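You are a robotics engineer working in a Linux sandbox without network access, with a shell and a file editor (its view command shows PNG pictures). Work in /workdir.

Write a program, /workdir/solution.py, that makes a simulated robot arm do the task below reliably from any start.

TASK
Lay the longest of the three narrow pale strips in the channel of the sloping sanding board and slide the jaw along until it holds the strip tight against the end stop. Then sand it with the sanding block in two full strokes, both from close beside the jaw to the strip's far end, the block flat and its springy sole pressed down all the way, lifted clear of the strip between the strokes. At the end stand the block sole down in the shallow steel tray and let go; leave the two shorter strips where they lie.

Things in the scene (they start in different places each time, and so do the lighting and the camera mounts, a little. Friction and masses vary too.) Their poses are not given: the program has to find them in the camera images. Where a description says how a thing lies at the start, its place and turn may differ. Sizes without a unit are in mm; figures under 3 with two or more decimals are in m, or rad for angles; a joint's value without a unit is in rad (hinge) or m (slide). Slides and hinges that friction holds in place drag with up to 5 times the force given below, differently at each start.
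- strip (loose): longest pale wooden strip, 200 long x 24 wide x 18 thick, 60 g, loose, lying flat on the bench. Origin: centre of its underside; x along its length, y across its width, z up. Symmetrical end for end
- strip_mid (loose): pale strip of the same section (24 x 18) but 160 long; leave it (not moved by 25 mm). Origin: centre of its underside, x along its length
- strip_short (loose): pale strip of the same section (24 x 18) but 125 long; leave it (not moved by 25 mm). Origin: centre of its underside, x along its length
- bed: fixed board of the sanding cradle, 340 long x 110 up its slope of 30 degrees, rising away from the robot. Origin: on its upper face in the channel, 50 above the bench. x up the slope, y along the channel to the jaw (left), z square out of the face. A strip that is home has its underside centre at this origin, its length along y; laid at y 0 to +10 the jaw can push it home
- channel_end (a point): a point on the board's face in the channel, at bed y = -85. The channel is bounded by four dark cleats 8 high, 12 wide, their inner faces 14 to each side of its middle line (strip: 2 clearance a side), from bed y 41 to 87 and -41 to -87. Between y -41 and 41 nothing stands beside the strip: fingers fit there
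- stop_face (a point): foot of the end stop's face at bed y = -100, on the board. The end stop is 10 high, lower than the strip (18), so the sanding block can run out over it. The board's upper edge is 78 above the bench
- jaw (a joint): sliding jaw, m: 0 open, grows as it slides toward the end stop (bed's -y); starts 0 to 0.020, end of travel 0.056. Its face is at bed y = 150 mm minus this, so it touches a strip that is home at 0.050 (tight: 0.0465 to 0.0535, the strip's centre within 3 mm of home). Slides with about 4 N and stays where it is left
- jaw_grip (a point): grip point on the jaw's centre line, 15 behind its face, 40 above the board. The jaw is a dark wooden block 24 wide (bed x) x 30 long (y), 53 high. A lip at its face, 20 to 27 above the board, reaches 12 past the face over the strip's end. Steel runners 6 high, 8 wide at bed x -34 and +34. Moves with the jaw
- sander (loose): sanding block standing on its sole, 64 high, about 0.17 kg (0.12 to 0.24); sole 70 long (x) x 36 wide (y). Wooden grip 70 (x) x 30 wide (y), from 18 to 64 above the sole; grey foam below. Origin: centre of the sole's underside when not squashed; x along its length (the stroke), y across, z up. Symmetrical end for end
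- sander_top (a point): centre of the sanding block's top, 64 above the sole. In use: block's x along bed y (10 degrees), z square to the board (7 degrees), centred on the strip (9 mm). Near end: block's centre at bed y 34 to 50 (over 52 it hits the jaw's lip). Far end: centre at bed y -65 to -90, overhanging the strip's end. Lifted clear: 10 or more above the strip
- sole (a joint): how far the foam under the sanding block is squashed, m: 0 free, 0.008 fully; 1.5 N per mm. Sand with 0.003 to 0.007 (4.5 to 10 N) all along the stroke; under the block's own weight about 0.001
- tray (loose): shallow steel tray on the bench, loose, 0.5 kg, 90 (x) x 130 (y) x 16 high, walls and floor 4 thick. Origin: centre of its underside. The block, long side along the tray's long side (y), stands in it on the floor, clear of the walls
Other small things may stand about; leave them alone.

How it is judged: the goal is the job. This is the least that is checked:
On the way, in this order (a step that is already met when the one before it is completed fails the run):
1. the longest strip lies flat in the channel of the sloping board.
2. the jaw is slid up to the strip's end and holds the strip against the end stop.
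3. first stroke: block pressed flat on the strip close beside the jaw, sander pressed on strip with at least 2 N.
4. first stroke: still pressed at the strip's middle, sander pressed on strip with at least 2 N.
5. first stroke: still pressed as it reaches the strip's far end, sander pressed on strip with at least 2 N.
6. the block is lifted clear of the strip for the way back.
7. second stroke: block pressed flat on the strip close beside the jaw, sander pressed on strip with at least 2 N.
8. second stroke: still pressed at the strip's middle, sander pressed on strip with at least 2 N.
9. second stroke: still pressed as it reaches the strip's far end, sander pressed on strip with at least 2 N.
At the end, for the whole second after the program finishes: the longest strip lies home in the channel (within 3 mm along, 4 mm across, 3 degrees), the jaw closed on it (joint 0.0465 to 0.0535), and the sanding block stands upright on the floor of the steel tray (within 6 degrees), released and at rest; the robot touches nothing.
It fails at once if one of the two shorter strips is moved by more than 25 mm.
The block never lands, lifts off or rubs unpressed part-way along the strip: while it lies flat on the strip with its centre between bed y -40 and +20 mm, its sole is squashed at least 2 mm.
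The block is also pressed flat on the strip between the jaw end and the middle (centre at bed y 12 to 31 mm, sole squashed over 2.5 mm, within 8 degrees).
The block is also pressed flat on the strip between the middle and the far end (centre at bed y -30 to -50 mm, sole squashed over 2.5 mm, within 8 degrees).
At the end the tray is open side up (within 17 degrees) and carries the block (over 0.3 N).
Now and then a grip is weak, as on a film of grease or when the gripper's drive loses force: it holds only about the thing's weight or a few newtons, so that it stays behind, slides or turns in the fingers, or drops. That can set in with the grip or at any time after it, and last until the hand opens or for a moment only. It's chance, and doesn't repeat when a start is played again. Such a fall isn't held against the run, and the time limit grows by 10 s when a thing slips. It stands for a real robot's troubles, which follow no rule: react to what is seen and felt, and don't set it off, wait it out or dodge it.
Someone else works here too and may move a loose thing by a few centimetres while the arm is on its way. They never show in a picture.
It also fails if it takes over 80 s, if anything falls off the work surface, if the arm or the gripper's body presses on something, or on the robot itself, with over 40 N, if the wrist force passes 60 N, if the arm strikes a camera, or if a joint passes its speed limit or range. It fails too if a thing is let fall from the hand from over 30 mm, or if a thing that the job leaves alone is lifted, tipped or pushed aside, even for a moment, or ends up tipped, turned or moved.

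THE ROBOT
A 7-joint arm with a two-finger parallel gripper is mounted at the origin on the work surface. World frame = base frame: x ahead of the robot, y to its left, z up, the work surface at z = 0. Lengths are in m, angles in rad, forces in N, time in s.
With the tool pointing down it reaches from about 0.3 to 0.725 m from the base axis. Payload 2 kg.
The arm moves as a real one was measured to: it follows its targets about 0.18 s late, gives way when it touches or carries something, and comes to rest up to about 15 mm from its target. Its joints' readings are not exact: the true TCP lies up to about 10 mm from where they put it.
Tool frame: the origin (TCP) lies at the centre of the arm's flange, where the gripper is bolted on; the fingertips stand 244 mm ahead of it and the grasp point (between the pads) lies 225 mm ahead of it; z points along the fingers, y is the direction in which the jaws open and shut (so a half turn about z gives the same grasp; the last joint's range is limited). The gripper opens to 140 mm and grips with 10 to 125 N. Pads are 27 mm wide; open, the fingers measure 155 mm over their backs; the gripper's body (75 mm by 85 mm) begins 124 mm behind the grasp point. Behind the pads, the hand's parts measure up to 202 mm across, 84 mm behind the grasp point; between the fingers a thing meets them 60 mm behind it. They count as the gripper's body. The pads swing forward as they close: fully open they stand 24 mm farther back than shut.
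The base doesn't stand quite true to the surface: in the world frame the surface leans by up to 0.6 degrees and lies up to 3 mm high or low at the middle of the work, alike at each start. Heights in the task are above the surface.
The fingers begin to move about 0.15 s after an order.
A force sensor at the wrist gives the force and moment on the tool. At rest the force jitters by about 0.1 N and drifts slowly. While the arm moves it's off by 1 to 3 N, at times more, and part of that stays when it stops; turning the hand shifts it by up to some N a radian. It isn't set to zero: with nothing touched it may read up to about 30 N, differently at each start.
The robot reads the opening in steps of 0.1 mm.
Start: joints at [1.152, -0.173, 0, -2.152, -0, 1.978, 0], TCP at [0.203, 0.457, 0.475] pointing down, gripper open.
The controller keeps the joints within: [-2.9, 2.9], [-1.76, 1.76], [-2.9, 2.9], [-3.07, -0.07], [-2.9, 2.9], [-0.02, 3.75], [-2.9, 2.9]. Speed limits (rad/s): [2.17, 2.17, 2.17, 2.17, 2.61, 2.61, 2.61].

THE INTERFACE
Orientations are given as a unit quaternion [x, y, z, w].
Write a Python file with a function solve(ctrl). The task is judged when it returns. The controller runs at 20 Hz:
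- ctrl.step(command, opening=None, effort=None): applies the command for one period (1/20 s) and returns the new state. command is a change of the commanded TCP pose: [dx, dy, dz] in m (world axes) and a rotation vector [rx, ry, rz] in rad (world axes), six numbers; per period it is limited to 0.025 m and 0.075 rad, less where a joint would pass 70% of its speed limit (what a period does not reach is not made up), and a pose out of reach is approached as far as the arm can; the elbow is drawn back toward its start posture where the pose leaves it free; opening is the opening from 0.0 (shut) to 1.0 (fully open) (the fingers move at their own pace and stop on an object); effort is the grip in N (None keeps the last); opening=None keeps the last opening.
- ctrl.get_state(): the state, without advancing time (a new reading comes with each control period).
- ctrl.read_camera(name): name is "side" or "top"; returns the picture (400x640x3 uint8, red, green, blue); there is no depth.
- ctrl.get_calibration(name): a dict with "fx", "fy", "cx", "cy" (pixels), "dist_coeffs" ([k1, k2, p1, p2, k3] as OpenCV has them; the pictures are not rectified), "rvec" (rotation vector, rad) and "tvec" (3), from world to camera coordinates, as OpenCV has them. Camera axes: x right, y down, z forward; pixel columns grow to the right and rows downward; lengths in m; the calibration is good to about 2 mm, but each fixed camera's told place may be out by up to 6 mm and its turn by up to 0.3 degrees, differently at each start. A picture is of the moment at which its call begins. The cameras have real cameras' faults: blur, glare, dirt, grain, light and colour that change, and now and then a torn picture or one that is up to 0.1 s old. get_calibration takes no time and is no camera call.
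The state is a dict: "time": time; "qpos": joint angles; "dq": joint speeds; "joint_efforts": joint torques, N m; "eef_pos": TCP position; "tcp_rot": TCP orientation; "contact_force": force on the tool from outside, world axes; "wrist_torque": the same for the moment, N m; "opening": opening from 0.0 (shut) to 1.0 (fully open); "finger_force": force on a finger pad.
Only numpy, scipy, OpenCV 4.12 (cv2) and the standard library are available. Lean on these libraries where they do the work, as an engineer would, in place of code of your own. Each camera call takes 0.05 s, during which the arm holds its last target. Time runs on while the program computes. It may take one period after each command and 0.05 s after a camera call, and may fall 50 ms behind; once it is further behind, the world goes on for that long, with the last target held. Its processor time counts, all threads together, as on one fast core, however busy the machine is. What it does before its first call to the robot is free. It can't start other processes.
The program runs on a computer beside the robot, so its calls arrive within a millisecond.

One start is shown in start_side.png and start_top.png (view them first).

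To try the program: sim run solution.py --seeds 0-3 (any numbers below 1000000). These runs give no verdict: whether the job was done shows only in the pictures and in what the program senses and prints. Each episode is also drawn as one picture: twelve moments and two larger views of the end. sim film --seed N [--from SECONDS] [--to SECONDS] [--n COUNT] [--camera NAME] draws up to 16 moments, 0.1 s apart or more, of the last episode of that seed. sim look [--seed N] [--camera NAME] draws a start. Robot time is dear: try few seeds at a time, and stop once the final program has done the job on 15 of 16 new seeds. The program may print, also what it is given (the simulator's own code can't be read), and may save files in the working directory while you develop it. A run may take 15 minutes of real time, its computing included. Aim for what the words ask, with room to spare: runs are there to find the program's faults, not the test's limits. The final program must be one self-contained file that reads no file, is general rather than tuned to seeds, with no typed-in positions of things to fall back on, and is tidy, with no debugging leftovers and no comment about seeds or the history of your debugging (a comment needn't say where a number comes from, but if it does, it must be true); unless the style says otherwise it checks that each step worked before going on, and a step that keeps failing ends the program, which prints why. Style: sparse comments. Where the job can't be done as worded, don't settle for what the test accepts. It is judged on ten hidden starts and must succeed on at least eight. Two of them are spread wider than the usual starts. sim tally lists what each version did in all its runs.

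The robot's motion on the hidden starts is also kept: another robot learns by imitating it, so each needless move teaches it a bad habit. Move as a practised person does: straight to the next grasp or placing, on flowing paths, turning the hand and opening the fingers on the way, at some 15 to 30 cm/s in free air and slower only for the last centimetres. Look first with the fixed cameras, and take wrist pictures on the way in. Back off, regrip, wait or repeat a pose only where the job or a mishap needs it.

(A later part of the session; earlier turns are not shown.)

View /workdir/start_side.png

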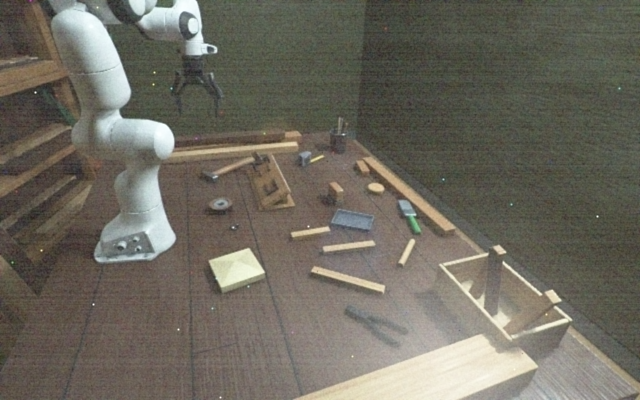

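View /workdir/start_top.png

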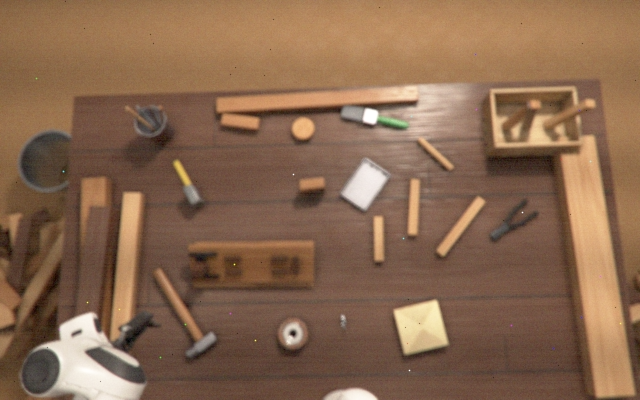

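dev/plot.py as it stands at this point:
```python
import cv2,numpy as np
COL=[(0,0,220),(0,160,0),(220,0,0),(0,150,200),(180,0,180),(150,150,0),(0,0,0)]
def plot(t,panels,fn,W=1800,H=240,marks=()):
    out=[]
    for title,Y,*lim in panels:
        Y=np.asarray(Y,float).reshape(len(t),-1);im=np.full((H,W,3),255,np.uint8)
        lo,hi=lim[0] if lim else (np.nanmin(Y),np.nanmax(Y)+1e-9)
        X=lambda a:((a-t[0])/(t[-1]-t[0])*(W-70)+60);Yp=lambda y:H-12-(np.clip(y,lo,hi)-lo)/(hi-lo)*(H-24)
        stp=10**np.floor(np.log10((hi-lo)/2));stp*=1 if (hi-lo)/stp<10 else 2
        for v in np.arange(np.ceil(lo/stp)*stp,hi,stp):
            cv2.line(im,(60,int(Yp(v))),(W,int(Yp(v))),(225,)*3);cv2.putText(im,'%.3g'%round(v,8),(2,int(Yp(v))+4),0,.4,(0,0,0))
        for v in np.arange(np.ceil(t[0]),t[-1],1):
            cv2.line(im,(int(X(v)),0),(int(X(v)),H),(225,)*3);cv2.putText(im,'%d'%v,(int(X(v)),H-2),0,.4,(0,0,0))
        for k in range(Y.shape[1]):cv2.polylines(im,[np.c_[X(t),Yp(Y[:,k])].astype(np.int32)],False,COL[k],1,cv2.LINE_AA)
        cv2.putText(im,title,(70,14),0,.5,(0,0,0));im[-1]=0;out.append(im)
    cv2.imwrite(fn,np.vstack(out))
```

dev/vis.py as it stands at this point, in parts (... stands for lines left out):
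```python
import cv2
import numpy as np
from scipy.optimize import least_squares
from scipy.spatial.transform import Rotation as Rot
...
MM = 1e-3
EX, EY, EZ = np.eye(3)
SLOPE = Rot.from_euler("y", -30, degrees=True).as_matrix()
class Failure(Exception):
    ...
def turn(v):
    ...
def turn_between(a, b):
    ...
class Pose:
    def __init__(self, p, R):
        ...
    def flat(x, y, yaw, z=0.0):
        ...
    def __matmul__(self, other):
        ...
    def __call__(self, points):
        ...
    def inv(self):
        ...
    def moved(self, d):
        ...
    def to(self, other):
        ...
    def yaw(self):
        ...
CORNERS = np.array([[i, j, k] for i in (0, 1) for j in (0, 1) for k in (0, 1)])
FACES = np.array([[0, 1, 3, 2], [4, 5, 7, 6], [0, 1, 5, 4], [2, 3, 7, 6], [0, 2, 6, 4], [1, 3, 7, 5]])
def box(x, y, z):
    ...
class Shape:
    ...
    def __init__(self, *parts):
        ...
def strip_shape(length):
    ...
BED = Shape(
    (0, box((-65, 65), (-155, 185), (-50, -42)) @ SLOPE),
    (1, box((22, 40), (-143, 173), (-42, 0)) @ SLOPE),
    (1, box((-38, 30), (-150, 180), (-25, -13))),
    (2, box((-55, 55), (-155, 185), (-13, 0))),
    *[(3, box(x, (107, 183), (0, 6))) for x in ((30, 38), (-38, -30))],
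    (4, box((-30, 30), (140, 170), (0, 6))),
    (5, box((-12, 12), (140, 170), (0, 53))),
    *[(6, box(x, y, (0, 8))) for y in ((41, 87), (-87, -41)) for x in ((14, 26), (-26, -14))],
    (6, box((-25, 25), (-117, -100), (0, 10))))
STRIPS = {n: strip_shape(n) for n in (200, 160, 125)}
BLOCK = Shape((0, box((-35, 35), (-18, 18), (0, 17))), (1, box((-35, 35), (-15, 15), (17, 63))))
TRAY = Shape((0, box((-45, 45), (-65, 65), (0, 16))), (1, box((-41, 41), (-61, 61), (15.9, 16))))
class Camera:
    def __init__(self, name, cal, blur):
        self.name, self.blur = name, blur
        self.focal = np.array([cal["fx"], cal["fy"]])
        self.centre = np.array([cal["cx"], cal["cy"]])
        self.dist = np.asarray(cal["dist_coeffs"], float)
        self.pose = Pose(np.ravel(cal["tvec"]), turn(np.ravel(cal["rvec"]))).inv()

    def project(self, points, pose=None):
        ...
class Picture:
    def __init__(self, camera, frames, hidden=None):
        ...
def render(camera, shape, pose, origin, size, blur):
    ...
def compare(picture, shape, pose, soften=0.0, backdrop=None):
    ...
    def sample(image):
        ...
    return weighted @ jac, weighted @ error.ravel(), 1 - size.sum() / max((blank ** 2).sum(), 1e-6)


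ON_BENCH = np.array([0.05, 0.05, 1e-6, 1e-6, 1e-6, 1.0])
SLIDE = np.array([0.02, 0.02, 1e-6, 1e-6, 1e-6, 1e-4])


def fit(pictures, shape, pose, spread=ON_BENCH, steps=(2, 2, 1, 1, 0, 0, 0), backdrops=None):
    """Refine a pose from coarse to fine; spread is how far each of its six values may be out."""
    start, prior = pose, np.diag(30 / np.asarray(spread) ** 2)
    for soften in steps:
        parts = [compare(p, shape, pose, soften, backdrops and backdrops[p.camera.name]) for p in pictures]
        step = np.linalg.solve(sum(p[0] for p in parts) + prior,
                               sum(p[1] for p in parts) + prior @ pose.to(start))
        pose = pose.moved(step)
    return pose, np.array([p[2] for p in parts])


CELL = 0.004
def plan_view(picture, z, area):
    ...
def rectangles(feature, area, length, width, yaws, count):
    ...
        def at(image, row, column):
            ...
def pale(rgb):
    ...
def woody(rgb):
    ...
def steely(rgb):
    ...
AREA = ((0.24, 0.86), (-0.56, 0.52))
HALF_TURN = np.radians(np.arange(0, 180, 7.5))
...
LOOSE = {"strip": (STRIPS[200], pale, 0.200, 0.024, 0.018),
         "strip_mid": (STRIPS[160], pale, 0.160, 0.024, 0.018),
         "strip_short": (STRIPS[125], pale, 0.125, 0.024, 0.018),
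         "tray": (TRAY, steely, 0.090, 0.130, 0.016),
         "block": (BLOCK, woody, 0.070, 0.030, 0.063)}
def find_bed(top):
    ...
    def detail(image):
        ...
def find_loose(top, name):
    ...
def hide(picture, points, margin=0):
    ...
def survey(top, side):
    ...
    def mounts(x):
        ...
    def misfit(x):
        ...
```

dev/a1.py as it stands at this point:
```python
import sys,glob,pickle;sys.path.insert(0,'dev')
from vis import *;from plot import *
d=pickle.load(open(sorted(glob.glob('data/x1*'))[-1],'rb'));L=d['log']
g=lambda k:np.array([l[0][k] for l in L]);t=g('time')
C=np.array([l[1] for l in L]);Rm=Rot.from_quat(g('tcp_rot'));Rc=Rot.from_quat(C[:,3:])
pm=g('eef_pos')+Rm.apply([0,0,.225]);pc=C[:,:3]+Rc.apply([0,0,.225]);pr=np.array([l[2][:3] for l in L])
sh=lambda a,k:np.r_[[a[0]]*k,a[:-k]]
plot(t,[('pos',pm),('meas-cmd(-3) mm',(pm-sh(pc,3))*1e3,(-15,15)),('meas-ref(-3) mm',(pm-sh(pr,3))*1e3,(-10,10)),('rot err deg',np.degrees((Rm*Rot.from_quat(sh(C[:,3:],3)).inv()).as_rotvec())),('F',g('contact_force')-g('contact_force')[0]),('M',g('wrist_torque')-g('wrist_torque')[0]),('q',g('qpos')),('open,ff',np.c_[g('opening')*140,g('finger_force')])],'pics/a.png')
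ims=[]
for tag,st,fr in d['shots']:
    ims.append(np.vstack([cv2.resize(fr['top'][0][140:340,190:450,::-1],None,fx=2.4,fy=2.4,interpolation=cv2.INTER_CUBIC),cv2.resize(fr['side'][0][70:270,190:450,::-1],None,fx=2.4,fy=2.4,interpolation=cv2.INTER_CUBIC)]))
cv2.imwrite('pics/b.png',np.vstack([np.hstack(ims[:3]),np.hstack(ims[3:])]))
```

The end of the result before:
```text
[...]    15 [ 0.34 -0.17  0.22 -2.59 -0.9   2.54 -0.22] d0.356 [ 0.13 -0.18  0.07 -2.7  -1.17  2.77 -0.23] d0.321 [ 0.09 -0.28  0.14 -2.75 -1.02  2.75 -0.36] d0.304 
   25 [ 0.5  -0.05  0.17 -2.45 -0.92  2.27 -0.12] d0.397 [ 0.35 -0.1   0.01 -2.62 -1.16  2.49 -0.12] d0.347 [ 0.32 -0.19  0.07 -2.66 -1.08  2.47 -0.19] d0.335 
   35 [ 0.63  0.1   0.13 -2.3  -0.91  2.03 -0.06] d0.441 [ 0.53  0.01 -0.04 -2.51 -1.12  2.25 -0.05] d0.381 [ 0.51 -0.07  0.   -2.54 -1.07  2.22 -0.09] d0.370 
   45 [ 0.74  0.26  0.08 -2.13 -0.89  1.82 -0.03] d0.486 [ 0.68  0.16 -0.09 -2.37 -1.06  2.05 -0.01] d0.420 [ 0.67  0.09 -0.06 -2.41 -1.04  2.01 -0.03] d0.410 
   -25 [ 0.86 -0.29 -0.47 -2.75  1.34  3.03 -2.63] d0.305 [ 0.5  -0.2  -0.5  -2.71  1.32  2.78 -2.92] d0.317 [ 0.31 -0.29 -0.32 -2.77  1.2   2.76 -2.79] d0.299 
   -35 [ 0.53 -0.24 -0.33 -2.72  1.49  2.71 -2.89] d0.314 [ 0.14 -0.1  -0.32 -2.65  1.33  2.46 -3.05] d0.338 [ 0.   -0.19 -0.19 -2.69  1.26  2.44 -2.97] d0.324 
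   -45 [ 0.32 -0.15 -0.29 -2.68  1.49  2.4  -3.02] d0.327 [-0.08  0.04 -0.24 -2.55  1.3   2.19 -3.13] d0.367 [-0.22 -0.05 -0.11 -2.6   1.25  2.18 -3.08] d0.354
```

```bash
cd /workdir; python3 - <<'E'
s=open('dev/vis.py').read()
s=s.replace('''def fit(pictures, shape, pose, spread=ON_BENCH, steps=(2, 2, 1, 1, 0, 0, 0), backdrops=None):
    """Refine a pose from coarse to fine; spread is how far each of its six values may be out."""
    start, prior = pose, np.diag(30 / np.asarray(spread) ** 2)
    for soften in steps:
        parts = [compare(p, shape, pose, soften, backdrops and backdrops[p.camera.name]) for p in pictures]''','''def fit(pictures, shape, pose, spread=ON_BENCH, steps=(1, 0, 0), axes=np.eye(3), backdrop=False):
    """Refine a pose from coarse to fine; spread is how far it may be out along and about the axes."""
    axes = np.kron(np.eye(2), axes)
    start, prior = pose, axes * (30 / np.asarray(spread) ** 2) @ axes.T
    for soften in steps:
        parts = [compare(p, shape, pose, soften, p.camera.backdrop if backdrop else None) for p in pictures]''')
s=s.replace("self.name, self.blur = name, blur","self.name, self.blur, self.backdrop = name, blur, None")
s+='''

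def search(picture, shape, pose, reach=0.07):
    """Look for a thing on the bench around its old place."""
    camera = picture.camera
    pixels = camera.project(pose(shape.points))
    flow = (camera.project(pose.p + MM * np.array([EX, EY])) - camera.project(pose.p)).T / MM
    pad = (reach * np.linalg.norm(flow, axis=1)).astype(int)
    found = []
    for yaw in np.radians(np.arange(-40, 41, 10)):
        turned = pose.moved(np.r_[0, 0, 0, yaw * EZ])
        pixels = camera.project(turned(shape.points))
        lo, hi = pixels.min(0).astype(int) - 4, pixels.max(0).astype(int) + 6
        cover = render(camera, shape, turned, lo, hi - lo, 1.5)
        body = 1 - cover[..., 0]
        zone = cv2.dilate((body > 0.5).astype(np.float32), np.ones((7, 7)))
        corner = np.maximum(lo - pad, 0)
        window = np.s_[corner[1]:hi[1] + pad[1], corner[0]:hi[0] + pad[0]]
        image, hidden = picture.image[window], picture.hidden[window] > 0
        if hidden.all() or min(np.subtract(hidden.shape, body.shape)) < 0:
            continue
        image = np.where(hidden[..., None], 0, image - np.median(image[~hidden][::5], 0)).astype(np.float32)
        image = np.dstack([image.mean(2), 1.5 * (image[..., 0] - image[..., 2])])
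        pattern = (body - (body * zone).sum() / zone.sum()) * zone
        score = sum(cv2.matchTemplate(c, pattern, cv2.TM_CCORR) ** 2 for c in cv2.split(image))
        energy = cv2.matchTemplate((image ** 2).sum(2), zone, cv2.TM_CCORR) + 100 * zone.sum()
        _, score, _, place = cv2.minMaxLoc(score / energy / (pattern ** 2).sum())
        shift = np.linalg.solve(flow, corner + place - lo)
        found.append((score, turned.moved(np.r_[shift, 0, 0, 0, 0])))
    fits = [fit([picture], shape, p, steps=(1.5, 1, 0, 0)) for _, p in sorted(found, key=lambda f: -f[0])[:3]]
    return max(fits + [(pose, np.zeros(1))], key=lambda f: np.nan_to_num(f[1][0]))
'''
open('dev/p1_vision.py','w').write(s)
E
cat > dev/p2_arm.py <<'E'


# ---------------------------------------------------------------- the arm

PERIOD = 0.05
LINKS = [(0, 0.333, 0), (0, 0, -1), (0, 0.316, 1), (0.0825, 0, 1), (-0.0825, 0.384, -1), (0, 0, 1), (0.088, 0.107, 1)]
LIMITS = np.array([[-2.9, -1.76, -2.9, -3.07, -2.9, -0.02, -2.9], [2.9, 1.76, 2.9, -0.07, 2.9, 3.75, 2.9]])
GRASP = Pose([0, 0, 0.225], np.eye(3))
TIP, HALF_PAD = 0.019, 0.0135
# Response of the arm's own controller, fitted to logged moves.
TOOL_STIFFNESS = np.repeat([400.0, 15.0], 3)
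JOINT_STIFFNESS = np.diag([40.0, 30, 50, 25, 35, 25, 10])
DRY_FRICTION = np.array([0.78, 1.1, 0.65, 1.15, 0.92, 0.42, 0.46])
VISCOUS_FRICTION = np.array([0.8, 3.9, 4.0, 3.8, 0.5, 0.3, 0.6])
TORQUE_BIAS = np.array([-0.1, 0.7, -0.25, 0.15, 0.1, 0.0, 0.2])
ELBOW_PULL = np.array([0, 0, 0.84, 0, 0.54, 0, 0])


def chain(q):
    T, frames = np.eye(4), []
    for (a, d, twist), c, s in zip(LINKS, np.cos(q), np.sin(q)):
        k = 1 - abs(twist)
        T = T @ [[c, -s, 0, a], [s * k, c * k, -twist, -twist * d], [s * twist, c * twist, k, k * d], [0, 0, 0, 1]]
        frames.append(T)
    return np.array(frames)


def kinematics(q, ahead=GRASP.p[2]):
    frames = chain(q)
    origins, axes = frames[:, :3, 3], frames[:, :3, 2]
    hand = Pose(origins[6] + ahead * axes[6], frames[6, :3, :3])
    return hand, np.r_[np.cross(axes, hand.p - origins).T, axes.T]


def coordinates(pose, near_yaw):
    """Position, tilt vector and unwrapped yaw: the space in which moves are interpolated."""
    z = pose.R[:, 2]
    tilt = np.array([-z[1], z[0], 0]) / np.sinc(np.arccos(np.clip(z[2], -1, 1)) / np.pi)
    yaw = Pose(pose.p, turn(-tilt) @ pose.R).yaw
    return np.r_[pose.p, tilt[:2], near_yaw + (yaw - near_yaw + np.pi) % (2 * np.pi) - np.pi]


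def pose_at(c):
    return Pose(c[:3], turn([c[3], c[4], 0]) @ turn(c[5] * EZ))


def ease(s, ramp=0.35):
    """Share of a move done at share s of its time: cosine ramps around a steady speed."""
    s = min(max(s, 0.0), 1.0)
    if s > 0.5:
        return 1 - ease(1 - s, ramp)
    return ((s - ramp / np.pi * np.sin(np.pi * s / ramp)) / 2 if s < ramp else s - ramp / 2) / (1 - ramp)


def coast(s):
    return 1 - (1 - min(max(s, 0.0), 1.0)) ** 2


class Arm:
    """Moves a carried frame (a thing's origin) along overlapping moves; grip is the hand's pose in that frame."""

    def __init__(self, ctrl):
        self.ctrl, self.clock, self.moves = ctrl, 0.0, []
        self.forces = deque(maxlen=6)
        self.read(ctrl.get_state())
        self.command = self.hand @ GRASP.inv()
        self.expected, self.recent = self.hand, deque([self.hand] * 2, maxlen=2)
        self.error, self.integral, self.sliding = np.zeros(6), np.zeros(6), np.zeros(7)
        self.load, self.zero = np.zeros(3), self.forces[-1]
        self.width = self.width_goal = self.opening
        self.finger_speed, self.effort = 0.2, 20
        self.carry(Pose([0, 0, 0], turn(np.pi * EX)))

    def read(self, state):
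        self.q, self.time = np.array(state["qpos"]), state["time"]
        self.hand = Pose(state["eef_pos"], Rot.from_quat(state["tcp_rot"]).as_matrix()) @ GRASP
        self.opening, self.squeeze = 0.14 * state["opening"], state["finger_force"]
        self.forces.append(np.array(state["contact_force"]))

    @property
    def frame(self):
        return self.hand @ self.grip.inv()

    @property
    def force(self):
        return (self.forces[-1] + self.forces[-2]) / 2 - self.zero

    def tare(self):
        self.zero = np.mean(self.forces, 0)

    def carry(self, grip):
        self.grip, self.moves = grip, []
        self.base = coordinates(self.recent[-1] @ grip.inv(), 0)

    def aim(self, clock):
        return self.base + sum(d * profile((clock - start) / span) for start, span, d, profile in self.moves)

    @property
    def left(self):
        return max([start + span - self.clock for start, span, *_ in self.moves] + [0])

    @property
    def goal(self):
        return self.aim(np.inf)

    def go(self, target, overlap=0.0, speed=0.22, least=0.5):
        """Queue a move, to begin overlap seconds before the queued ones end."""
        goal = self.goal
        change = (coordinates(target, goal[5]) if isinstance(target, Pose) else target) - goal
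        flanges = [(pose_at(c) @ self.grip @ GRASP.inv()).p for c in np.linspace(goal, goal + change, 5)]
        sweep = np.linalg.norm(np.diff(flanges, axis=0), axis=1).sum()
        span = max(np.linalg.norm(change[:3]) / speed, sweep / 0.27, np.linalg.norm(change[3:]) / 0.8, least)
        self.moves.append((self.clock + max(self.left - min(overlap, span), 0), span, change, ease))

    def shift(self, offset, **timing):
        self.go(self.goal + np.r_[offset, 0, 0, 0], **timing)

    def brake(self, span=0.4):
        now = self.aim(self.clock)
        rate = (now - self.aim(self.clock - PERIOD)) / PERIOD
        self.base, self.moves = now, [(self.clock, span, rate * span / 2, coast)]

    def stay(self, axis=None):
        """Take the place where the hand is, along an axis or altogether, as the target."""
        self.base, self.moves = self.aim(self.clock), []
        keep = np.eye(3) if axis is None else np.outer(axis, axis)
        self.base[:3] += keep @ (self.frame.p - self.base[:3])
        self.integral[:3] -= keep @ self.integral[:3]
        self.expected = pose_at(self.base) @ self.grip
        self.recent.extend([self.expected] * 2)
        self.error = self.hand.to(self.expected)

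    def fingers(self, width, speed=0.2, effort=None):
        self.width = min(self.width, self.opening + 0.002) if width < self.opening else max(self.width, self.opening)
        self.width_goal, self.finger_speed, self.effort = width, speed, effort or self.effort

    def idle(self, target):
        self.expected = self.expected.moved(0.36 * self.expected.to(self.recent[0]))
        self.recent.append(target)

    def tick(self, loose=None):
        """One period. The target is offset by what joint friction and the intended load will take away."""
        self.clock += PERIOD
        target = pose_at(self.aim(self.clock)) @ self.grip
        velocity = self.recent[-1].to(target) / PERIOD
        self.idle(target)
        error = self.hand.to(self.expected)
        if loose is not None:
            error[:3] -= loose * (loose @ error[:3])
        J, flange = kinematics(self.q)[1], kinematics(self.q, 0)[1]
        inverse = np.linalg.pinv(J, 0.01)
        rates = inverse @ velocity - (np.eye(7) - inverse @ J) @ (ELBOW_PULL * self.q)
        self.sliding += 0.45 * (np.tanh((rates + 3 * inverse @ error) / 0.012) - self.sliding)
        lever = np.cross(self.frame.p - self.hand.p, self.load)
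        torque = DRY_FRICTION * self.sliding + VISCOUS_FRICTION * rates - TORQUE_BIAS + J.T @ np.r_[self.load, lever]
        bound = np.repeat([0.04, 0.1], 3)
        self.integral = np.clip(self.integral + 2 * PERIOD * error, -bound, bound)
        offset = J @ np.linalg.solve(flange.T * TOOL_STIFFNESS @ flange + JOINT_STIFFNESS, torque)
        offset += 0.8 * error + 0.8 * (error - self.error) + self.integral
        self.error = error
        step = self.command.to(target.moved(offset) @ GRASP.inv())
        step /= max(1, np.linalg.norm(step[:3]) / 0.0245, np.linalg.norm(step[3:]) / 0.073,
                    np.abs(np.linalg.pinv(flange, 0.01) @ step).max() / 0.07)
        self.command = self.command.moved(step)
        self.width += np.clip(self.width_goal - self.width, -self.finger_speed * PERIOD, self.finger_speed * PERIOD)
        self.read(self.ctrl.step(step, self.width / 0.14, self.effort))

    def run(self, until=0.0):
        while self.left > until + 1e-6:
            self.tick()

    def wait(self, seconds):
        for _ in range(round(seconds / PERIOD)):
            self.tick()

    def photo(self, name):
        image = self.ctrl.read_camera(name)
        self.idle(self.recent[-1])
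        self.read(self.ctrl.get_state())
        return image

    def feel(self, direction, reach, force, speed=0.025):
        """Creep on, as the queued moves fade, until something resists; the arm then stays there."""
        travelled = 0.0
        while travelled < reach:
            if -self.force @ direction > force:
                self.stay(direction)
                return True
            self.base[:3] += direction * speed * PERIOD
            travelled += speed * PERIOD
            self.tick()
        return False


# ---------------------------------------------------------------- planning

def leaning(lean, flip):
    """The hand across a thing, its wrist leaning toward the thing's +x."""
    return turn(lean * EY) @ turn(flip * np.pi * EZ) @ turn(np.pi * EX)


def grip_on(name, lean, flip=0, along=0.0):
    lowest, middle = {"strip": (0.002, 0.010), "block": (0.025, 0.046)}[name]
    R, height = leaning(lean, flip), lowest + HALF_PAD * abs(np.sin(lean))
    tip = np.array([along - (middle - height) * np.tan(lean), 0, height])
    return Pose(tip - TIP * R[:, 2], R)


def walk(q, grip, way):
    """Follow a way of carried-frame coordinates as the arm would. Returns the last joints and a cost."""
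    joints, miss = [q], 0.0
    for a, b in zip(way, way[1:]):
        count = int(max(np.linalg.norm(b[:3] - a[:3]) / 0.07, np.linalg.norm(b[3:] - a[3:]) / 0.25)) + 1
        for c in [*np.linspace(a, b, count + 1)[1:], b]:
            hand, J = kinematics(q)
            inverse, gap = np.linalg.solve(J @ J.T + 1e-4 * np.eye(6), J).T, hand.to(pose_at(c) @ grip)
            q = q + inverse @ gap - (np.eye(7) - inverse @ J) @ (0.25 * ELBOW_PULL * q)
            joints.append(q)
        miss += max(np.linalg.norm(gap[:3]) - 0.02, 0)
    joints = np.array(joints)
    margin = np.minimum(joints - LIMITS[0], LIMITS[1] - joints)[1:].min(0)
    strain = np.maximum(0.22 - margin, 0) ** 2
    stretch = max(joints[:, 3].max() + 0.95, 0)
    return q, np.abs(np.diff(joints, axis=0)).max(1).sum() + 150 * strain.sum() + 30 * stretch + 100 * miss


def hand_spheres(width):
    side = width / 2
    return np.array([[x, s * y, z, r] for s in (-1, 1) for x, y, z, r in
                     [(x, side + 0.004, z, 0.004) for x in (-0.0095, 0.0095) for z in (0.015, 0.003, -0.012, -0.03)]
                     + [(0, side + 0.014, -0.05, 0.018), (0, side + 0.02, -0.085, 0.022), (0, 0.02, -0.135, 0.042)]])


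def clearance(hand, width, obstacles):
    """Least distance from the hand to boxes given as (pose, corners)."""
    spheres, least = hand_spheres(width), np.inf
    for pose, corners in obstacles:
        points = (pose.inv() @ hand)(spheres[:, :3])
        out = np.maximum(corners.min(0) - points, points - corners.max(0))
        distance = np.linalg.norm(np.maximum(out, 0), axis=1) + np.minimum(out.max(1), 0)
        least = min(least, (distance - spheres[:, 3]).min())
    return least


def raised(c, height):
    return c + np.r_[0, 0, height, 0, 0, 0]


def turns(pose, near_yaw, period=np.pi):
    """The equivalent coordinates of a pose within three quarters of a turn."""
    c = coordinates(pose, near_yaw)
    options = [c + np.r_[np.zeros(5), k * period] for k in range(-2, 3)]
    return [o for o in options if abs(o[5] - near_yaw) < 1.4 * np.pi]
E
cat > dev/p3_job.py <<'E'


# ---------------------------------------------------------------- the job

ALONG_CHANNEL = turn(np.pi / 2 * EZ)
STRIP_TOP, LAID_AT, JAW_BACK = 0.018, 0.006, 0.130
NEAR_END, FAR_END, LIFT = 0.042, -0.078, 0.018
SOLE_RATE, SQUASH = 1500.0, 0.005
THICKNESS = {"strip": 0.024, "block": 0.030}
TRIES = 3


class Job:
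    def __init__(self, ctrl):
        self.cameras = {n: Camera(n, ctrl.get_calibration(n), blur) for n, blur in (("top", 1.4), ("side", 1.0))}
        self.arm, self.held, self.offset = Arm(ctrl), None, np.zeros(3)
        pictures = self.pictures(3)
        for picture in pictures:
            picture.camera.backdrop = picture.image
        self.poses = survey(*pictures)
        self.first_seen = {}
        for name, picture in product(("strip", "block", "tray"), pictures):
            self.mask(picture, name)
            pose, score = fit([picture], LOOSE[name][0], self.poses[name], steps=(0, 0))
            self.first_seen[name, picture.camera.name] = pose.to(self.poses[name]), score[0]

    def place(self, name):
        """A thing's pose as the arm's joints reckon it."""
        return Pose(self.poses[name].p - self.offset, self.poses[name].R)

    def on_bed(self, y, z, x=0.0):
        return self.place("bed") @ Pose([x, y, z], ALONG_CHANNEL)

    def obstacles(self, *ignored):
        bed = self.place("bed")
        return [(bed, box((-55, 55), (-155, 185), (-30, 4))), (bed, box((-12, 12), (88, 180), (0, 53))),
                *[(self.place(n), LOOSE[n][0].points) for n in LOOSE if n not in ignored]]

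    # ---- seeing

    def pictures(self, count, names=("top", "side")):
        frames = [[self.arm.photo(n) for n in names] for _ in range(count)]
        return [Picture(self.cameras[n], f) for n, f in zip(names, zip(*frames))]

    def mask(self, picture, name):
        """Hide the robot and whatever else may stand between the camera and the named thing."""
        picture.hidden[:] = 0
        cube = 2 * CORNERS - 1.0
        joints = chain(self.arm.q)[:, :3, 3]
        hand = self.arm.hand.moved(np.r_[self.offset, 0, 0, 0])
        links = [joints[1], joints[2], joints[3], joints[4], hand(-0.33 * EZ), hand(-0.25 * EZ)]
        for a, b in zip(links, links[1:]):
            hide(picture, np.r_[a + 0.065 * cube, b + 0.065 * cube])
        side = self.arm.opening / MM / 2
        for part in [box((-42, 42), (-48, 48), (-240, -110)),
                     *[box((-19, 19), (s * (side - 8), s * (side + 36)), (-125, -42)) for s in (-1, 1)],
                     *[box((-16, 16), (s * side, s * (side + 10)), (-45, 19)) for s in (-1, 1)]]:
            hide(picture, hand(part), 2)
        if self.held not in (None, name):
            hide(picture, (hand @ self.arm.grip.inv())(LOOSE[self.held][0].points), 3)
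        if self.held != name:
            eye, bed = picture.camera.pose.p, self.poses["bed"]
            if self.poses[name].p[1] > bed.p[1] - 0.1 and abs(self.poses[name].p[2] - bed.p[2]) > 0.03:
                hide(picture, bed(BED.points[:32]), 1)
            for other in set(LOOSE) - {name, self.held}:
                nearer = np.linalg.norm(self.poses[other].p - eye) < np.linalg.norm(self.poses[name].p - eye)
                if nearer or "strip" in other:
                    hide(picture, self.poses[other](LOOSE[other][0].points), 1)

    def clearest_view(self, name):
        shares = {}
        for camera in self.cameras.values():
            blank = SimpleNamespace(camera=camera, hidden=np.zeros(camera.backdrop.shape[:2], np.uint8))
            self.mask(blank, name)
            corners = self.poses[name](LOOSE[name][0].points)
            spots = np.linspace(corners, corners[::-1], 7).reshape(-1, 3)
            u, v = np.clip(camera.project(spots).astype(int), 0, np.array(blank.hidden.shape[::-1]) - 1).T
            shares[camera.name] = 1 - blank.hidden[v, u].mean()
        best = "top" if shares["top"] > 0.8 or shares["top"] > shares["side"] else "side"
        return best, shares[best]

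    def has_moved(self, name):
        """Take one picture, and update the thing's pose if it is plainly somewhere else."""
        view, share = self.clearest_view(name)
        if share < 0.45:
            return False
        picture, = self.pictures(1, [view])
        self.mask(picture, name)
        bias, usual = self.first_seen[name, view]
        shape, old = LOOSE[name][0], self.poses[name].moved(-bias)
        pose, score = fit([picture], shape, old, steps=(0, 0))
        if not score[0] > usual - 0.08 or np.linalg.norm(pose.p - old.p) > 0.003:
            other, other_score = search(picture, shape, old)
            if other_score[0] > np.nan_to_num(score[0]):
                pose, score = other, other_score
        change = old.to(pose)
        print(f"  look {self.arm.time:.2f} {name} {view} {share:.2f} {score[0]:.2f}/{usual:.2f}", np.round(change[[0, 1, 5]] * [1e3, 1e3, 57], 1))  # DEV
        if score[0] > usual - 0.15 and (np.linalg.norm(change[:2]) > 0.006 or abs(change[5]) > 0.2):
            self.poses[name] = pose.moved(bias)
            return True
        return False

    def watch(self, name, until=0.0):
        """Run the queued moves while keeping an eye on a thing; True as soon as it has been moved."""
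        due = self.arm.clock
        while self.arm.left > until + 1e-6:
            self.arm.tick()
            gap = np.linalg.norm(self.arm.frame.p - self.place(name).p)
            if gap < 0.3 and self.arm.clock >= due:
                due = self.arm.clock + 0.3
                if self.has_moved(name):
                    return True
        return False

    def see_held(self, spread):
        """The held thing's pose in the cameras."""
        pictures, guess = self.pictures(2), self.arm.frame.moved(np.r_[self.offset, 0, 0, 0])
        for picture in pictures:
            self.mask(picture, self.held)
        return fit(pictures, LOOSE[self.held][0], guess, spread, (3, 2, 2, 1, 1, 0, 0), guess.R, backdrop=True)

    # ---- choosing how to hold things

    def leans(self, name, stations):
        """To each side, the lean that best keeps the arm from folding up on itself over the board."""
        way = [coordinates(self.on_bed(*s), np.pi / 2) for s in stations]
        best = []
        for side in (1, -1):
            q, costs = np.array([0.2, -0.1, 0, -2.3, 0, 2.2, -1.3]), []
            for lean in side * np.radians(np.arange(50, 0, -10)):
                grip = grip_on(name, lean)
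                q, _ = walk(q, grip, [coordinates(kinematics(q)[0] @ grip.inv(), np.pi / 2), way[0], way[0]])
                q[6] = np.clip(q[6], -2.0, 2.0)
                costs.append((self.fold(q, grip, way) + 2 * lean ** 2, lean))
            best.append(min(costs))
        return [(cost, lean) for cost, lean in best if cost < min(best)[0] + 3]

    @staticmethod
    def fold(q, grip, way):
        elbows = []
        for a, b in zip([way[0]] + way, way):
            q, _ = walk(q, grip, [a, b])
            elbows.append(q[3])
        return 150 * max(-2.85 - min(elbows), 0) ** 2

    def room(self, name, c, lean, flip):
        """The opening and the grasp's place along the thing that leave the fingers most room."""
        obstacles, options = self.obstacles(name), []
        for along, spare in product((0, -0.01, 0.01) if name == "strip" else (0,), (0.020, 0.016, 0.013, 0.010)):
            width = THICKNESS[name] + 2 * spare
            room = clearance(pose_at(c) @ grip_on(name, lean, flip, along), width, obstacles)
            options.append((min(room - 0.002, spare) - 0.2 * abs(along), width, along))
        return max(options)

    def plan(self, name, stations):
        """The cheapest way to take a thing, work with it on the board and, for the block, put it in the tray."""
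        arm, plans = self.arm, []
        for (fold, lean), flip in product(self.leans(name, stations), (0, 1)):
            grip = grip_on(name, lean, flip)
            start = coordinates(arm.recent[-1] @ grip.inv(), 0)
            for pick in turns(self.place(name), start[5]):
                if abs(arm.q[6] - (pick[5] - start[5])) > 4.5:
                    continue
                q, cost = walk(arm.q, grip, [start, raised(pick, 0.1), pick])
                if cost > 12:
                    continue
                cost += fold + 400 * max(0.014 - self.room(name, pick, lean, flip)[0], 0)
                for work in turns(self.on_bed(*stations[0]), pick[5], 2 * np.pi):
                    way = [coordinates(self.on_bed(*s), work[5]) for s in stations]
                    q_work, extra = walk(q, grip, [pick, raised(pick, 0.12), raised(work, 0.04), *way])
                    if name == "block" and extra < 20:
                        extra += self.tray_turn(q_work, grip, way[-1])[0]
                    plans.append((cost + extra, lean, flip, pick[5] - start[5], work[5] - pick[5]))
        if not plans:
            raise Failure(f"the {name} is out of reach")
        print(f"plan {arm.time:.2f}", name, np.round(sorted(plans)[:3], 2).tolist())  # DEV
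        return min(plans)[1:]

    def tray_spot(self):
        return self.place("tray") @ Pose([0, 0, 0.004], ALONG_CHANNEL)

    def tray_turn(self, q, grip, start):
        obstacles = self.obstacles("tray", "block")
        return min((walk(q, grip, [start, raised(start, 0.04), raised(c, 0.12), c])[1]
                    + 400 * max(0.015 - clearance(pose_at(c) @ grip, 0.055, obstacles), 0), c[5])
                   for c in turns(self.tray_spot(), start[5]))

    # ---- handling

    def holding(self):
        return abs(self.arm.opening - THICKNESS[self.held] + 0.002) < 0.005

    def pick(self, name, stations, clear=0.0):
        """Take a thing from the bench. Returns the yaw at which to bring it to the board."""
        arm = self.arm
        lean, flip, turn_to, turn_on = self.plan(name, stations)
        arm.carry(grip_on(name, lean, flip))
        yaw = arm.goal[5] + turn_to
        work_yaw, above = yaw + turn_on, LOOSE[name][4]
        if clear:
            arm.shift(clear * EZ + 0.01 * self.poses["bed"].R[:, 1], least=0.6)
        for _ in range(2 * TRIES):
            spot = min(turns(self.place(name), yaw), key=lambda c: abs(c[5] - yaw))
            _, width, along = self.room(name, spot, lean, flip)
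            spot[:3] = pose_at(spot)(along * EX)
            arm.fingers(width)
            arm.go(raised(spot, above + 0.04), overlap=0.4, least=0.6)
            arm.go(raised(spot, 0.012 if name == "strip" else 0.0), overlap=0.35, least=0.9)
            if not self.watch(name, until=0.5):
                break
            arm.brake()
        else:
            raise Failure(f"the {name} keeps moving")
        arm.run(until=0.25)
        if name == "strip":
            arm.tare()
            if not arm.feel(-EZ, 0.03, 2.0):
                raise Failure("the fingertips did not find the bench")
            print("touch", np.round((arm.frame.p - spot[:3]) * 1e3, 1))  # DEV
            arm.shift((0.002 + 0.08 * (width - 0.03)) * EZ, least=0.25)
        else:
            arm.run()
        arm.fingers(0.0, speed=0.08, effort=70)
        arm.wait(0.2)
        while arm.squeeze < 20 and arm.width > 0:
            arm.tick()
        arm.wait(0.15)
        self.held = name
        print(f"grasp {arm.time:.2f} {arm.opening * 1e3:.1f} {arm.squeeze:.0f}", np.round((arm.frame.p - spot[:3]) * 1e3, 1))  # DEV
        if not self.holding():
            raise Failure(f"missed the {name}")
        return work_yaw

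    def bring(self, target, yaw, height):
        """Lift, cross at a safe height and come down to a pose over the board."""
        arm, end = self.arm, coordinates(target, yaw)
        arm.shift((height - arm.goal[2]) * EZ, least=0.8)
        arm.go(raised(end, height - end[2]), overlap=0.45)
        arm.go(end, overlap=0.5, least=0.7)
        arm.run()

    def lay_strip(self):
        arm, bed = self.arm, self.poses["bed"]
        up_slope, _, normal = bed.R.T
        yaw = self.pick("strip", [(0, 0.026), (LAID_AT, 0), (0.02, 0.03)])
        self.bring(self.on_bed(0, 0.026), yaw, 0.115)
        arm.wait(0.15)
        seen, score = self.see_held([0.015, 0.008, 0.008, 0.01, 0.05, 0.02])
        gap = arm.frame.to(seen)
        print(f"strip seen {arm.time:.2f}", score.round(2), np.round(bed.R.T @ gap[:3] * 1e3, 1), np.round(bed.R.T @ gap[3:] * 57, 2))  # DEV
        self.offset = up_slope * (gap[:3] @ up_slope) + normal * (gap[:3] @ normal)
        arm.carry(Pose(seen.p - self.offset, seen.R).inv() @ arm.hand)
        arm.go(self.on_bed(LAID_AT, 0.016), least=0.6)
        arm.run(until=0.1)
        arm.tare()
        arm.feel(-normal, 0.03, 2.5, speed=0.02)
        print(f"strip down {arm.time:.2f}", np.round(self.place('bed').inv()(arm.frame.p) * 1e3, 1), np.round(bed.R.T @ arm.force, 1))  # DEV
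        if self.height() > 0.004:
            self.seat_strip()
        arm.fingers(0.040, speed=0.08)
        arm.wait(0.35)
        self.held = None
        self.poses["strip"] = bed @ Pose([0, 0, 0], ALONG_CHANNEL)

    def height(self):
        return self.place("bed").inv()(self.arm.frame.p)[2]

    def seat_strip(self):
        """The strip rests on the cleats: press lightly and work it across until it drops in."""
        arm = self.arm
        up_slope, _, normal = self.poses["bed"].R.T
        arm.load = -3.5 * normal
        for x, twist in ((0.003, 0), (-0.003, 0), (0.005, 0.02), (-0.005, 0.02), (0.005, -0.02), (-0.005, -0.02)):
            arm.go(self.on_bed(LAID_AT, 0.006, x).moved(np.r_[0, 0, 0, twist * normal]), speed=0.008)
            while arm.left > 0 and self.height() > 0.004:
                arm.tick(loose=normal)
            if self.height() <= 0.004:
                arm.load = np.zeros(3)
                arm.stay()
                arm.feel(-normal, 0.01, 2.5, speed=0.02)
                print(f"seated {arm.time:.2f}", np.round(self.place('bed').inv()(arm.frame.p) * 1e3, 1))  # DEV
                return
        raise Failure("the strip does not drop into the channel")

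    def close_jaw(self):
        """Push the jaw from behind with the leading corner of the shut fingers."""
        arm, bed = self.arm, self.poses["bed"]
        _, along, normal = bed.R.T
        flip = int(arm.hand.R[:, 0] @ along < 0)
        options = []
        for lean, upright in product(np.radians([10, 20, 30, 40]), np.radians([0, 12, 24])):
            R = leaning(lean, flip)
            corner = TIP * R[:, 2] - HALF_PAD * np.array([np.cos(lean), 0, -np.sin(lean)])
            R, corner = turn(upright * EX) @ R, turn(upright * EX) @ corner
            grip, over = Pose(-corner, R), 0.068 + 2 * HALF_PAD * np.sin(lean)
            start = coordinates(arm.recent[-1] @ grip.inv(), 0)
            way = [coordinates(self.on_bed(*s), start[5]) for s in ((0.2, over), (0.2, 0.036), (JAW_BACK, 0.036))]
            options.append((walk(arm.q, grip, [start, raised(start, 0.05), *way])[1], lean, upright, grip, over))
        *_, grip, over = min(options, key=lambda o: o[0])
        print("jaw", np.round(min(o[:3] for o in options), 2))  # DEV
        arm.carry(grip)
        arm.shift((over - self.height()) * normal, least=0.7)
        arm.go(self.on_bed(0.2, over), overlap=0.45)
        arm.go(self.on_bed(0.2, 0.036), overlap=0.25, least=0.55)
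        arm.wait(0.6)
        arm.fingers(0.003, effort=20)
        arm.run(until=0.15)
        arm.tare()
        drag, trail = [], deque(maxlen=6)
        for _ in range(160):
            y, push = self.place("bed").inv()(arm.frame.p)[1], arm.force @ along
            trail.append(y)
            if JAW_BACK + 0.012 < y < JAW_BACK + 0.026:
                drag.append(push)
            if push > 40 or (drag and y < JAW_BACK + 0.015 and push > np.median(drag) + 7 and trail[0] - y < 0.001):
                break
            arm.base[:3] -= along * (0.05 if y > JAW_BACK + 0.014 else 0.025) * PERIOD
            arm.load += 0.3 * (-0.7 * max(push - 1, 0) * along - arm.load)
            arm.tick()
        print(f"jaw end {arm.time:.2f} y {y * 1e3:.1f} push {push:.1f} drag {np.median(drag):.1f}")  # DEV
        self.offset = self.offset + along * (JAW_BACK - y)
        arm.stay(along)
        for share in (0.6, 0.5, 0.3, 0.0):
            arm.load *= share
            arm.tick()
        if abs(y - JAW_BACK) > 0.015:
            raise Failure("the jaw stopped short of the strip")

    def stroke(self, surface):
        """Press the block down and draw it to the far end. Returns where the strip's face was felt."""
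        arm = self.arm
        _, along, normal = self.poses["bed"].R.T
        arm.run(until=0.2)
        arm.tare()
        if not arm.feel(-normal, 0.03, 2.0):
            raise Failure("the block did not meet the strip")
        surface = first = self.height() + arm.force @ normal / SOLE_RATE
        depth, level, started, steady = surface - self.height(), self.height(), False, 0
        for _ in range(120):
            pressed = arm.force @ normal
            surface += 0.12 * (self.height() + pressed / SOLE_RATE - surface)
            depth = min(depth + 0.0008, SQUASH)
            arm.base[:3] += normal * (surface - depth - level)
            level = surface - depth
            rub = along * (arm.load @ along + 0.3 * (-0.8 * arm.force @ along - arm.load @ along))
            arm.load = rub - SOLE_RATE * depth * normal
            steady = steady + 1 if pressed > 0.8 * SOLE_RATE * SQUASH else 0
            if steady >= 3 and not started:
                started = True
                arm.shift(along * (FAR_END - NEAR_END), speed=0.07)
            if started and arm.left == 0 and self.place("bed").inv()(arm.frame.p)[1] < FAR_END + 0.004:
                break
            arm.tick()
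        print(f"stroke {arm.time:.2f} surface {first * 1e3:.1f} {surface * 1e3:.1f}")  # DEV
        arm.load = np.zeros(3)
        return first

    def sand(self):
        arm = self.arm
        normal = self.poses["bed"].R[:, 2]
        hover = STRIP_TOP + LIFT
        stations = [(NEAR_END, hover), (NEAR_END, STRIP_TOP), (FAR_END, STRIP_TOP), (FAR_END, hover)]
        yaw = self.pick("block", stations, clear=0.06)
        self.bring(self.on_bed(NEAR_END - 0.006, hover), yaw, 0.13)
        arm.wait(0.15)
        seen, score = self.see_held([0.008, 0.003, 0.005, 0.01, 0.05, 0.01])
        gap = arm.frame.moved(np.r_[self.offset, 0, 0, 0]).to(seen)
        print(f"block seen {arm.time:.2f}", score.round(2), np.round(self.poses['bed'].R.T @ gap[:3] * 1e3, 1), np.round(self.poses['bed'].R.T @ gap[3:] * 57, 2))  # DEV
        arm.go(self.on_bed(NEAR_END, STRIP_TOP + 0.01))
        surface = self.stroke(STRIP_TOP)
        arm.go(self.on_bed(FAR_END, surface + LIFT))
        arm.go(self.on_bed(NEAR_END, surface + LIFT), overlap=0.2, least=0.9)
        arm.go(self.on_bed(NEAR_END, surface + 0.007), overlap=0.25)
        self.stroke(surface)

    def stow_block(self):
        arm = self.arm
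        yaw = self.tray_turn(arm.q, arm.grip, arm.goal)[1]
        arm.shift((0.125 - arm.goal[2]) * EZ, least=0.6)
        for _ in range(2 * TRIES):
            spot = min(turns(self.tray_spot(), yaw), key=lambda c: abs(c[5] - yaw))
            arm.go(raised(spot, max(arm.goal[2] - spot[2] - 0.01, 0.04)), overlap=0.3)
            arm.go(raised(spot, 0.012), overlap=0.4, least=1.0)
            if not self.watch("tray", until=0.4):
                break
            arm.brake()
        arm.run(until=0.2)
        arm.tare()
        if not arm.feel(-EZ, 0.03, 2.0):
            raise Failure("the block did not meet the tray")
        print(f"tray {arm.time:.2f}", np.round((arm.frame.p - spot[:3]) * 1e3, 1))  # DEV
        arm.fingers(0.056, speed=0.08)
        arm.wait(0.4)
        self.held = None
        arm.shift(0.075 * EZ, least=0.7)
        arm.run()
        arm.wait(0.2)


def solve(ctrl):
    try:
        job = Job(ctrl)
        job.lay_strip()
        job.close_jaw()
        job.sand()
        job.stow_block()
    except Failure as reason:
        print("Stopped:", reason)
E
cat > dev/rec.py <<'E'

_solve = solve
def solve(ctrl):
    import pickle, traceback
    class Rec:
        def __init__(s): s.log=[]; s.cal={n:ctrl.get_calibration(n) for n in('top','side')}; s.key='%.4f'%s.cal['top']['tvec'][2]; s.job=None; s.n=0
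        def get_calibration(s,n): return s.cal[n]
        def get_state(s):
            r=ctrl.get_state(); s.log.append(('state',r)); return r
        def read_camera(s,n):
            r=ctrl.read_camera(n); s.log.append(('cam',r,n)); return r
        def step(s,c,o=None,e=None):
            r=ctrl.step(c,o,e); j=REG[0]; a=j.arm
            x=None
            if hasattr(j,'poses'):
                B=j.place('bed'); x=np.r_[B.inv()(a.frame.p),B.R.T@(r['contact_force']-a.zero),a.error,B.R.T@turn_between(B.R@ALONG_CHANNEL,a.frame.R)]
            s.log.append(('step',r,c,o,e,x)); s.n+=1
            if s.n%1==0: s.flush()
            return r
        def flush(s):
            for l in s.log: pickle.dump(l,s.f)
            s.log=[]; s.f.flush()
    REG=[]
    init=Job.__init__
    def spy(self,c): REG.append(self); init(self,c)
    Job.__init__=spy
    r=Rec(); r.f=open('data/run_%s.pkl'%r.key,'wb'); pickle.dump(r.cal,r.f); print('KEY',r.key)
    try: _solve(r)
    except Exception: print(traceback.format_exc())
    r.read_camera('top'); r.read_camera('side'); r.flush()
E
cat > dev/build.sh <<'E'
cd /workdir
cat dev/p1_vision.py dev/p2_arm.py dev/p3_job.py > dev/full.py
grep -v '# DEV' dev/full.py > solution.py
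cat dev/full.py dev/rec.py > dev/run.py
E
cat > dev/go.sh <<'E'
cd /workdir; sh dev/build.sh; sim run dev/run.py --seeds $1 > /tmp/o.txt; python3 - <<'P'
import re,os
t=open('/tmp/o.txt').read();print(t)
for s,k in re.findall(r'seed (\d+): .*?KEY ([\d.]+)',t,re.S): os.rename(f'data/run_{k}.pkl',f'data/r{s}.pkl')
P
cat /tmp/o.txt >> data/all.txt
E
cat > dev/show.py <<'E'
import sys,pickle;sys.path.insert(0,'dev')
from plot import *
def load(s):
    f=open(f'data/r{s}.pkl','rb');cal=pickle.load(f);L=[]
    try:
        while 1:L.append(pickle.load(f))
    except EOFError:return cal,L
if __name__=='__main__':
    cal,L=load(sys.argv[1]);a,b=map(float,sys.argv[2:4]) if len(sys.argv)>2 else (0,99)
    S=[l for l in L if l[0]=='step' and l[5] is not None and a<l[1]['time']<b];g=lambda k:np.array([l[1][k] for l in S]);X=np.array([l[5] for l in S]);t=g('time')
    sp=np.r_[0,np.linalg.norm(np.diff(X[:,:3],axis=0),axis=1)/np.diff(t)]
    plot(t,[('bed xyz mm',X[:,:3]*1e3,(-90,210)),('bed x,z',X[:,[0,2]]*1e3,(-10,40)),('speed',sp,(0,.45)),('F bed',X[:,3:6]),('err mm',X[:,6:9]*1e3,(-6,6)),('rot in bed deg',X[:,12:15]*57,(-4,4)),('q',g('qpos')),('open,ff',np.c_[g('opening')*140,g('finger_force')],(0,110))],'pics/a.png',H=215)
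E
sed -i '1i from collections import deque\nfrom itertools import product\nfrom types import SimpleNamespace\n' dev/p1_vision.py
sh dev/go.sh 0
```

```text
seed 0: ran (31.85 s, 0.9 s of it while the program computed)
  peaks (forces smoothed over 0.04 s; joint_speed as a share of its limit): {'wrist_N': 22.65, 'joint_speed': 0.66}
  printed:
    KEY 1.3547
    plan 0.30 strip [[4.2, 0.17, 0.0, 0.15, 0.16], [4.74, 0.17, 0.0, -2.99, 3.3], [5.15, -0.17, 1.0, -2.99, 0.16]]
      look 3.15 strip top 1.00 0.93/0.99 [-0.1  0.2 -0.3]
      look 3.55 strip side 1.00 0.95/0.98 [-0.3  0.   0.1]
      look 3.95 strip side 1.00 0.95/0.98 [-0.4 -0.7  0.1]
      look 4.35 strip side 1.00 0.95/0.98 [-0.3 -0.5 -0. ]
    touch [ 0.7 -0.3 -1.8]
    grasp 6.50 20.1 70 [0.6 0.2 4. ]
    strip seen 8.95 [0.62 0.5 ] [-3.7 -5.8 -3.3] [1.4  0.02 0.43]
    strip down 10.00 [0.1 5.5 8.5] [-0.3 -0.4  3.7]
    seated 10.45 [1.4 5.3 3.6]
    jaw [1.1  0.17 0.  ]
    jaw end 14.05 y 134.4 push 19.6 drag 11.6
    plan 14.25 block [[7.16, 0.17, 0.0, 0.12, -0.12], [8.1, 0.17, 0.0, -3.02, 3.02], [8.98, -0.52, 1.0, -3.11, -0.12]]
      look 15.15 block top 1.00 0.97/0.97 [ 0.2 -0.5  0.8]
      look 15.50 block top 1.00 0.94/0.97 [ 0. -1. -0.]
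      look 15.85 block top 1.00 0.95/0.97 [ 0.2 -0.2  0.7]
      look 16.20 block side 1.00 0.81/0.81 [-0.7 -0.2  0.6]
    grasp 17.60 27.9 69 [-0.8 -0.4  0.5]
    block seen 19.75 [ nan 0.67] [-0.7 -3.2 -1.6] [ 0.38 -0.02 -0.01]
    stroke 22.75 surface 18.1 18.3
    stroke 26.55 surface 18.4 18.3
      look 26.65 tray top 1.00 0.93/0.93 [ 0.5 -0.3 -0.1]
      look 27.00 tray top 1.00 0.93/0.93 [ 0.5 -0.3 -0.1]
      look 27.35 tray top 1.00 0.93/0.93 [ 0.5 -0.3 -0.1]
      look 27.70 tray top 0.96 0.93/0.93 [ 0.5 -0.4  0. ]
      look 28.05 tray side 1.00 0.92/0.91 [-0.7  0.1 -0.4]
      look 28.40 tray side 1.00 0.91/0.91 [-0.7 -0.  -0.3]
      look 28.75 tray side 0.95 0.91/0.91 [-1.2 -0.3 -0. ]
    tray 29.15 [ 0.6 -0.7 24.8]
seed 0 drawn, picture: /workdir/pics/film_28_0.png
1 run
```

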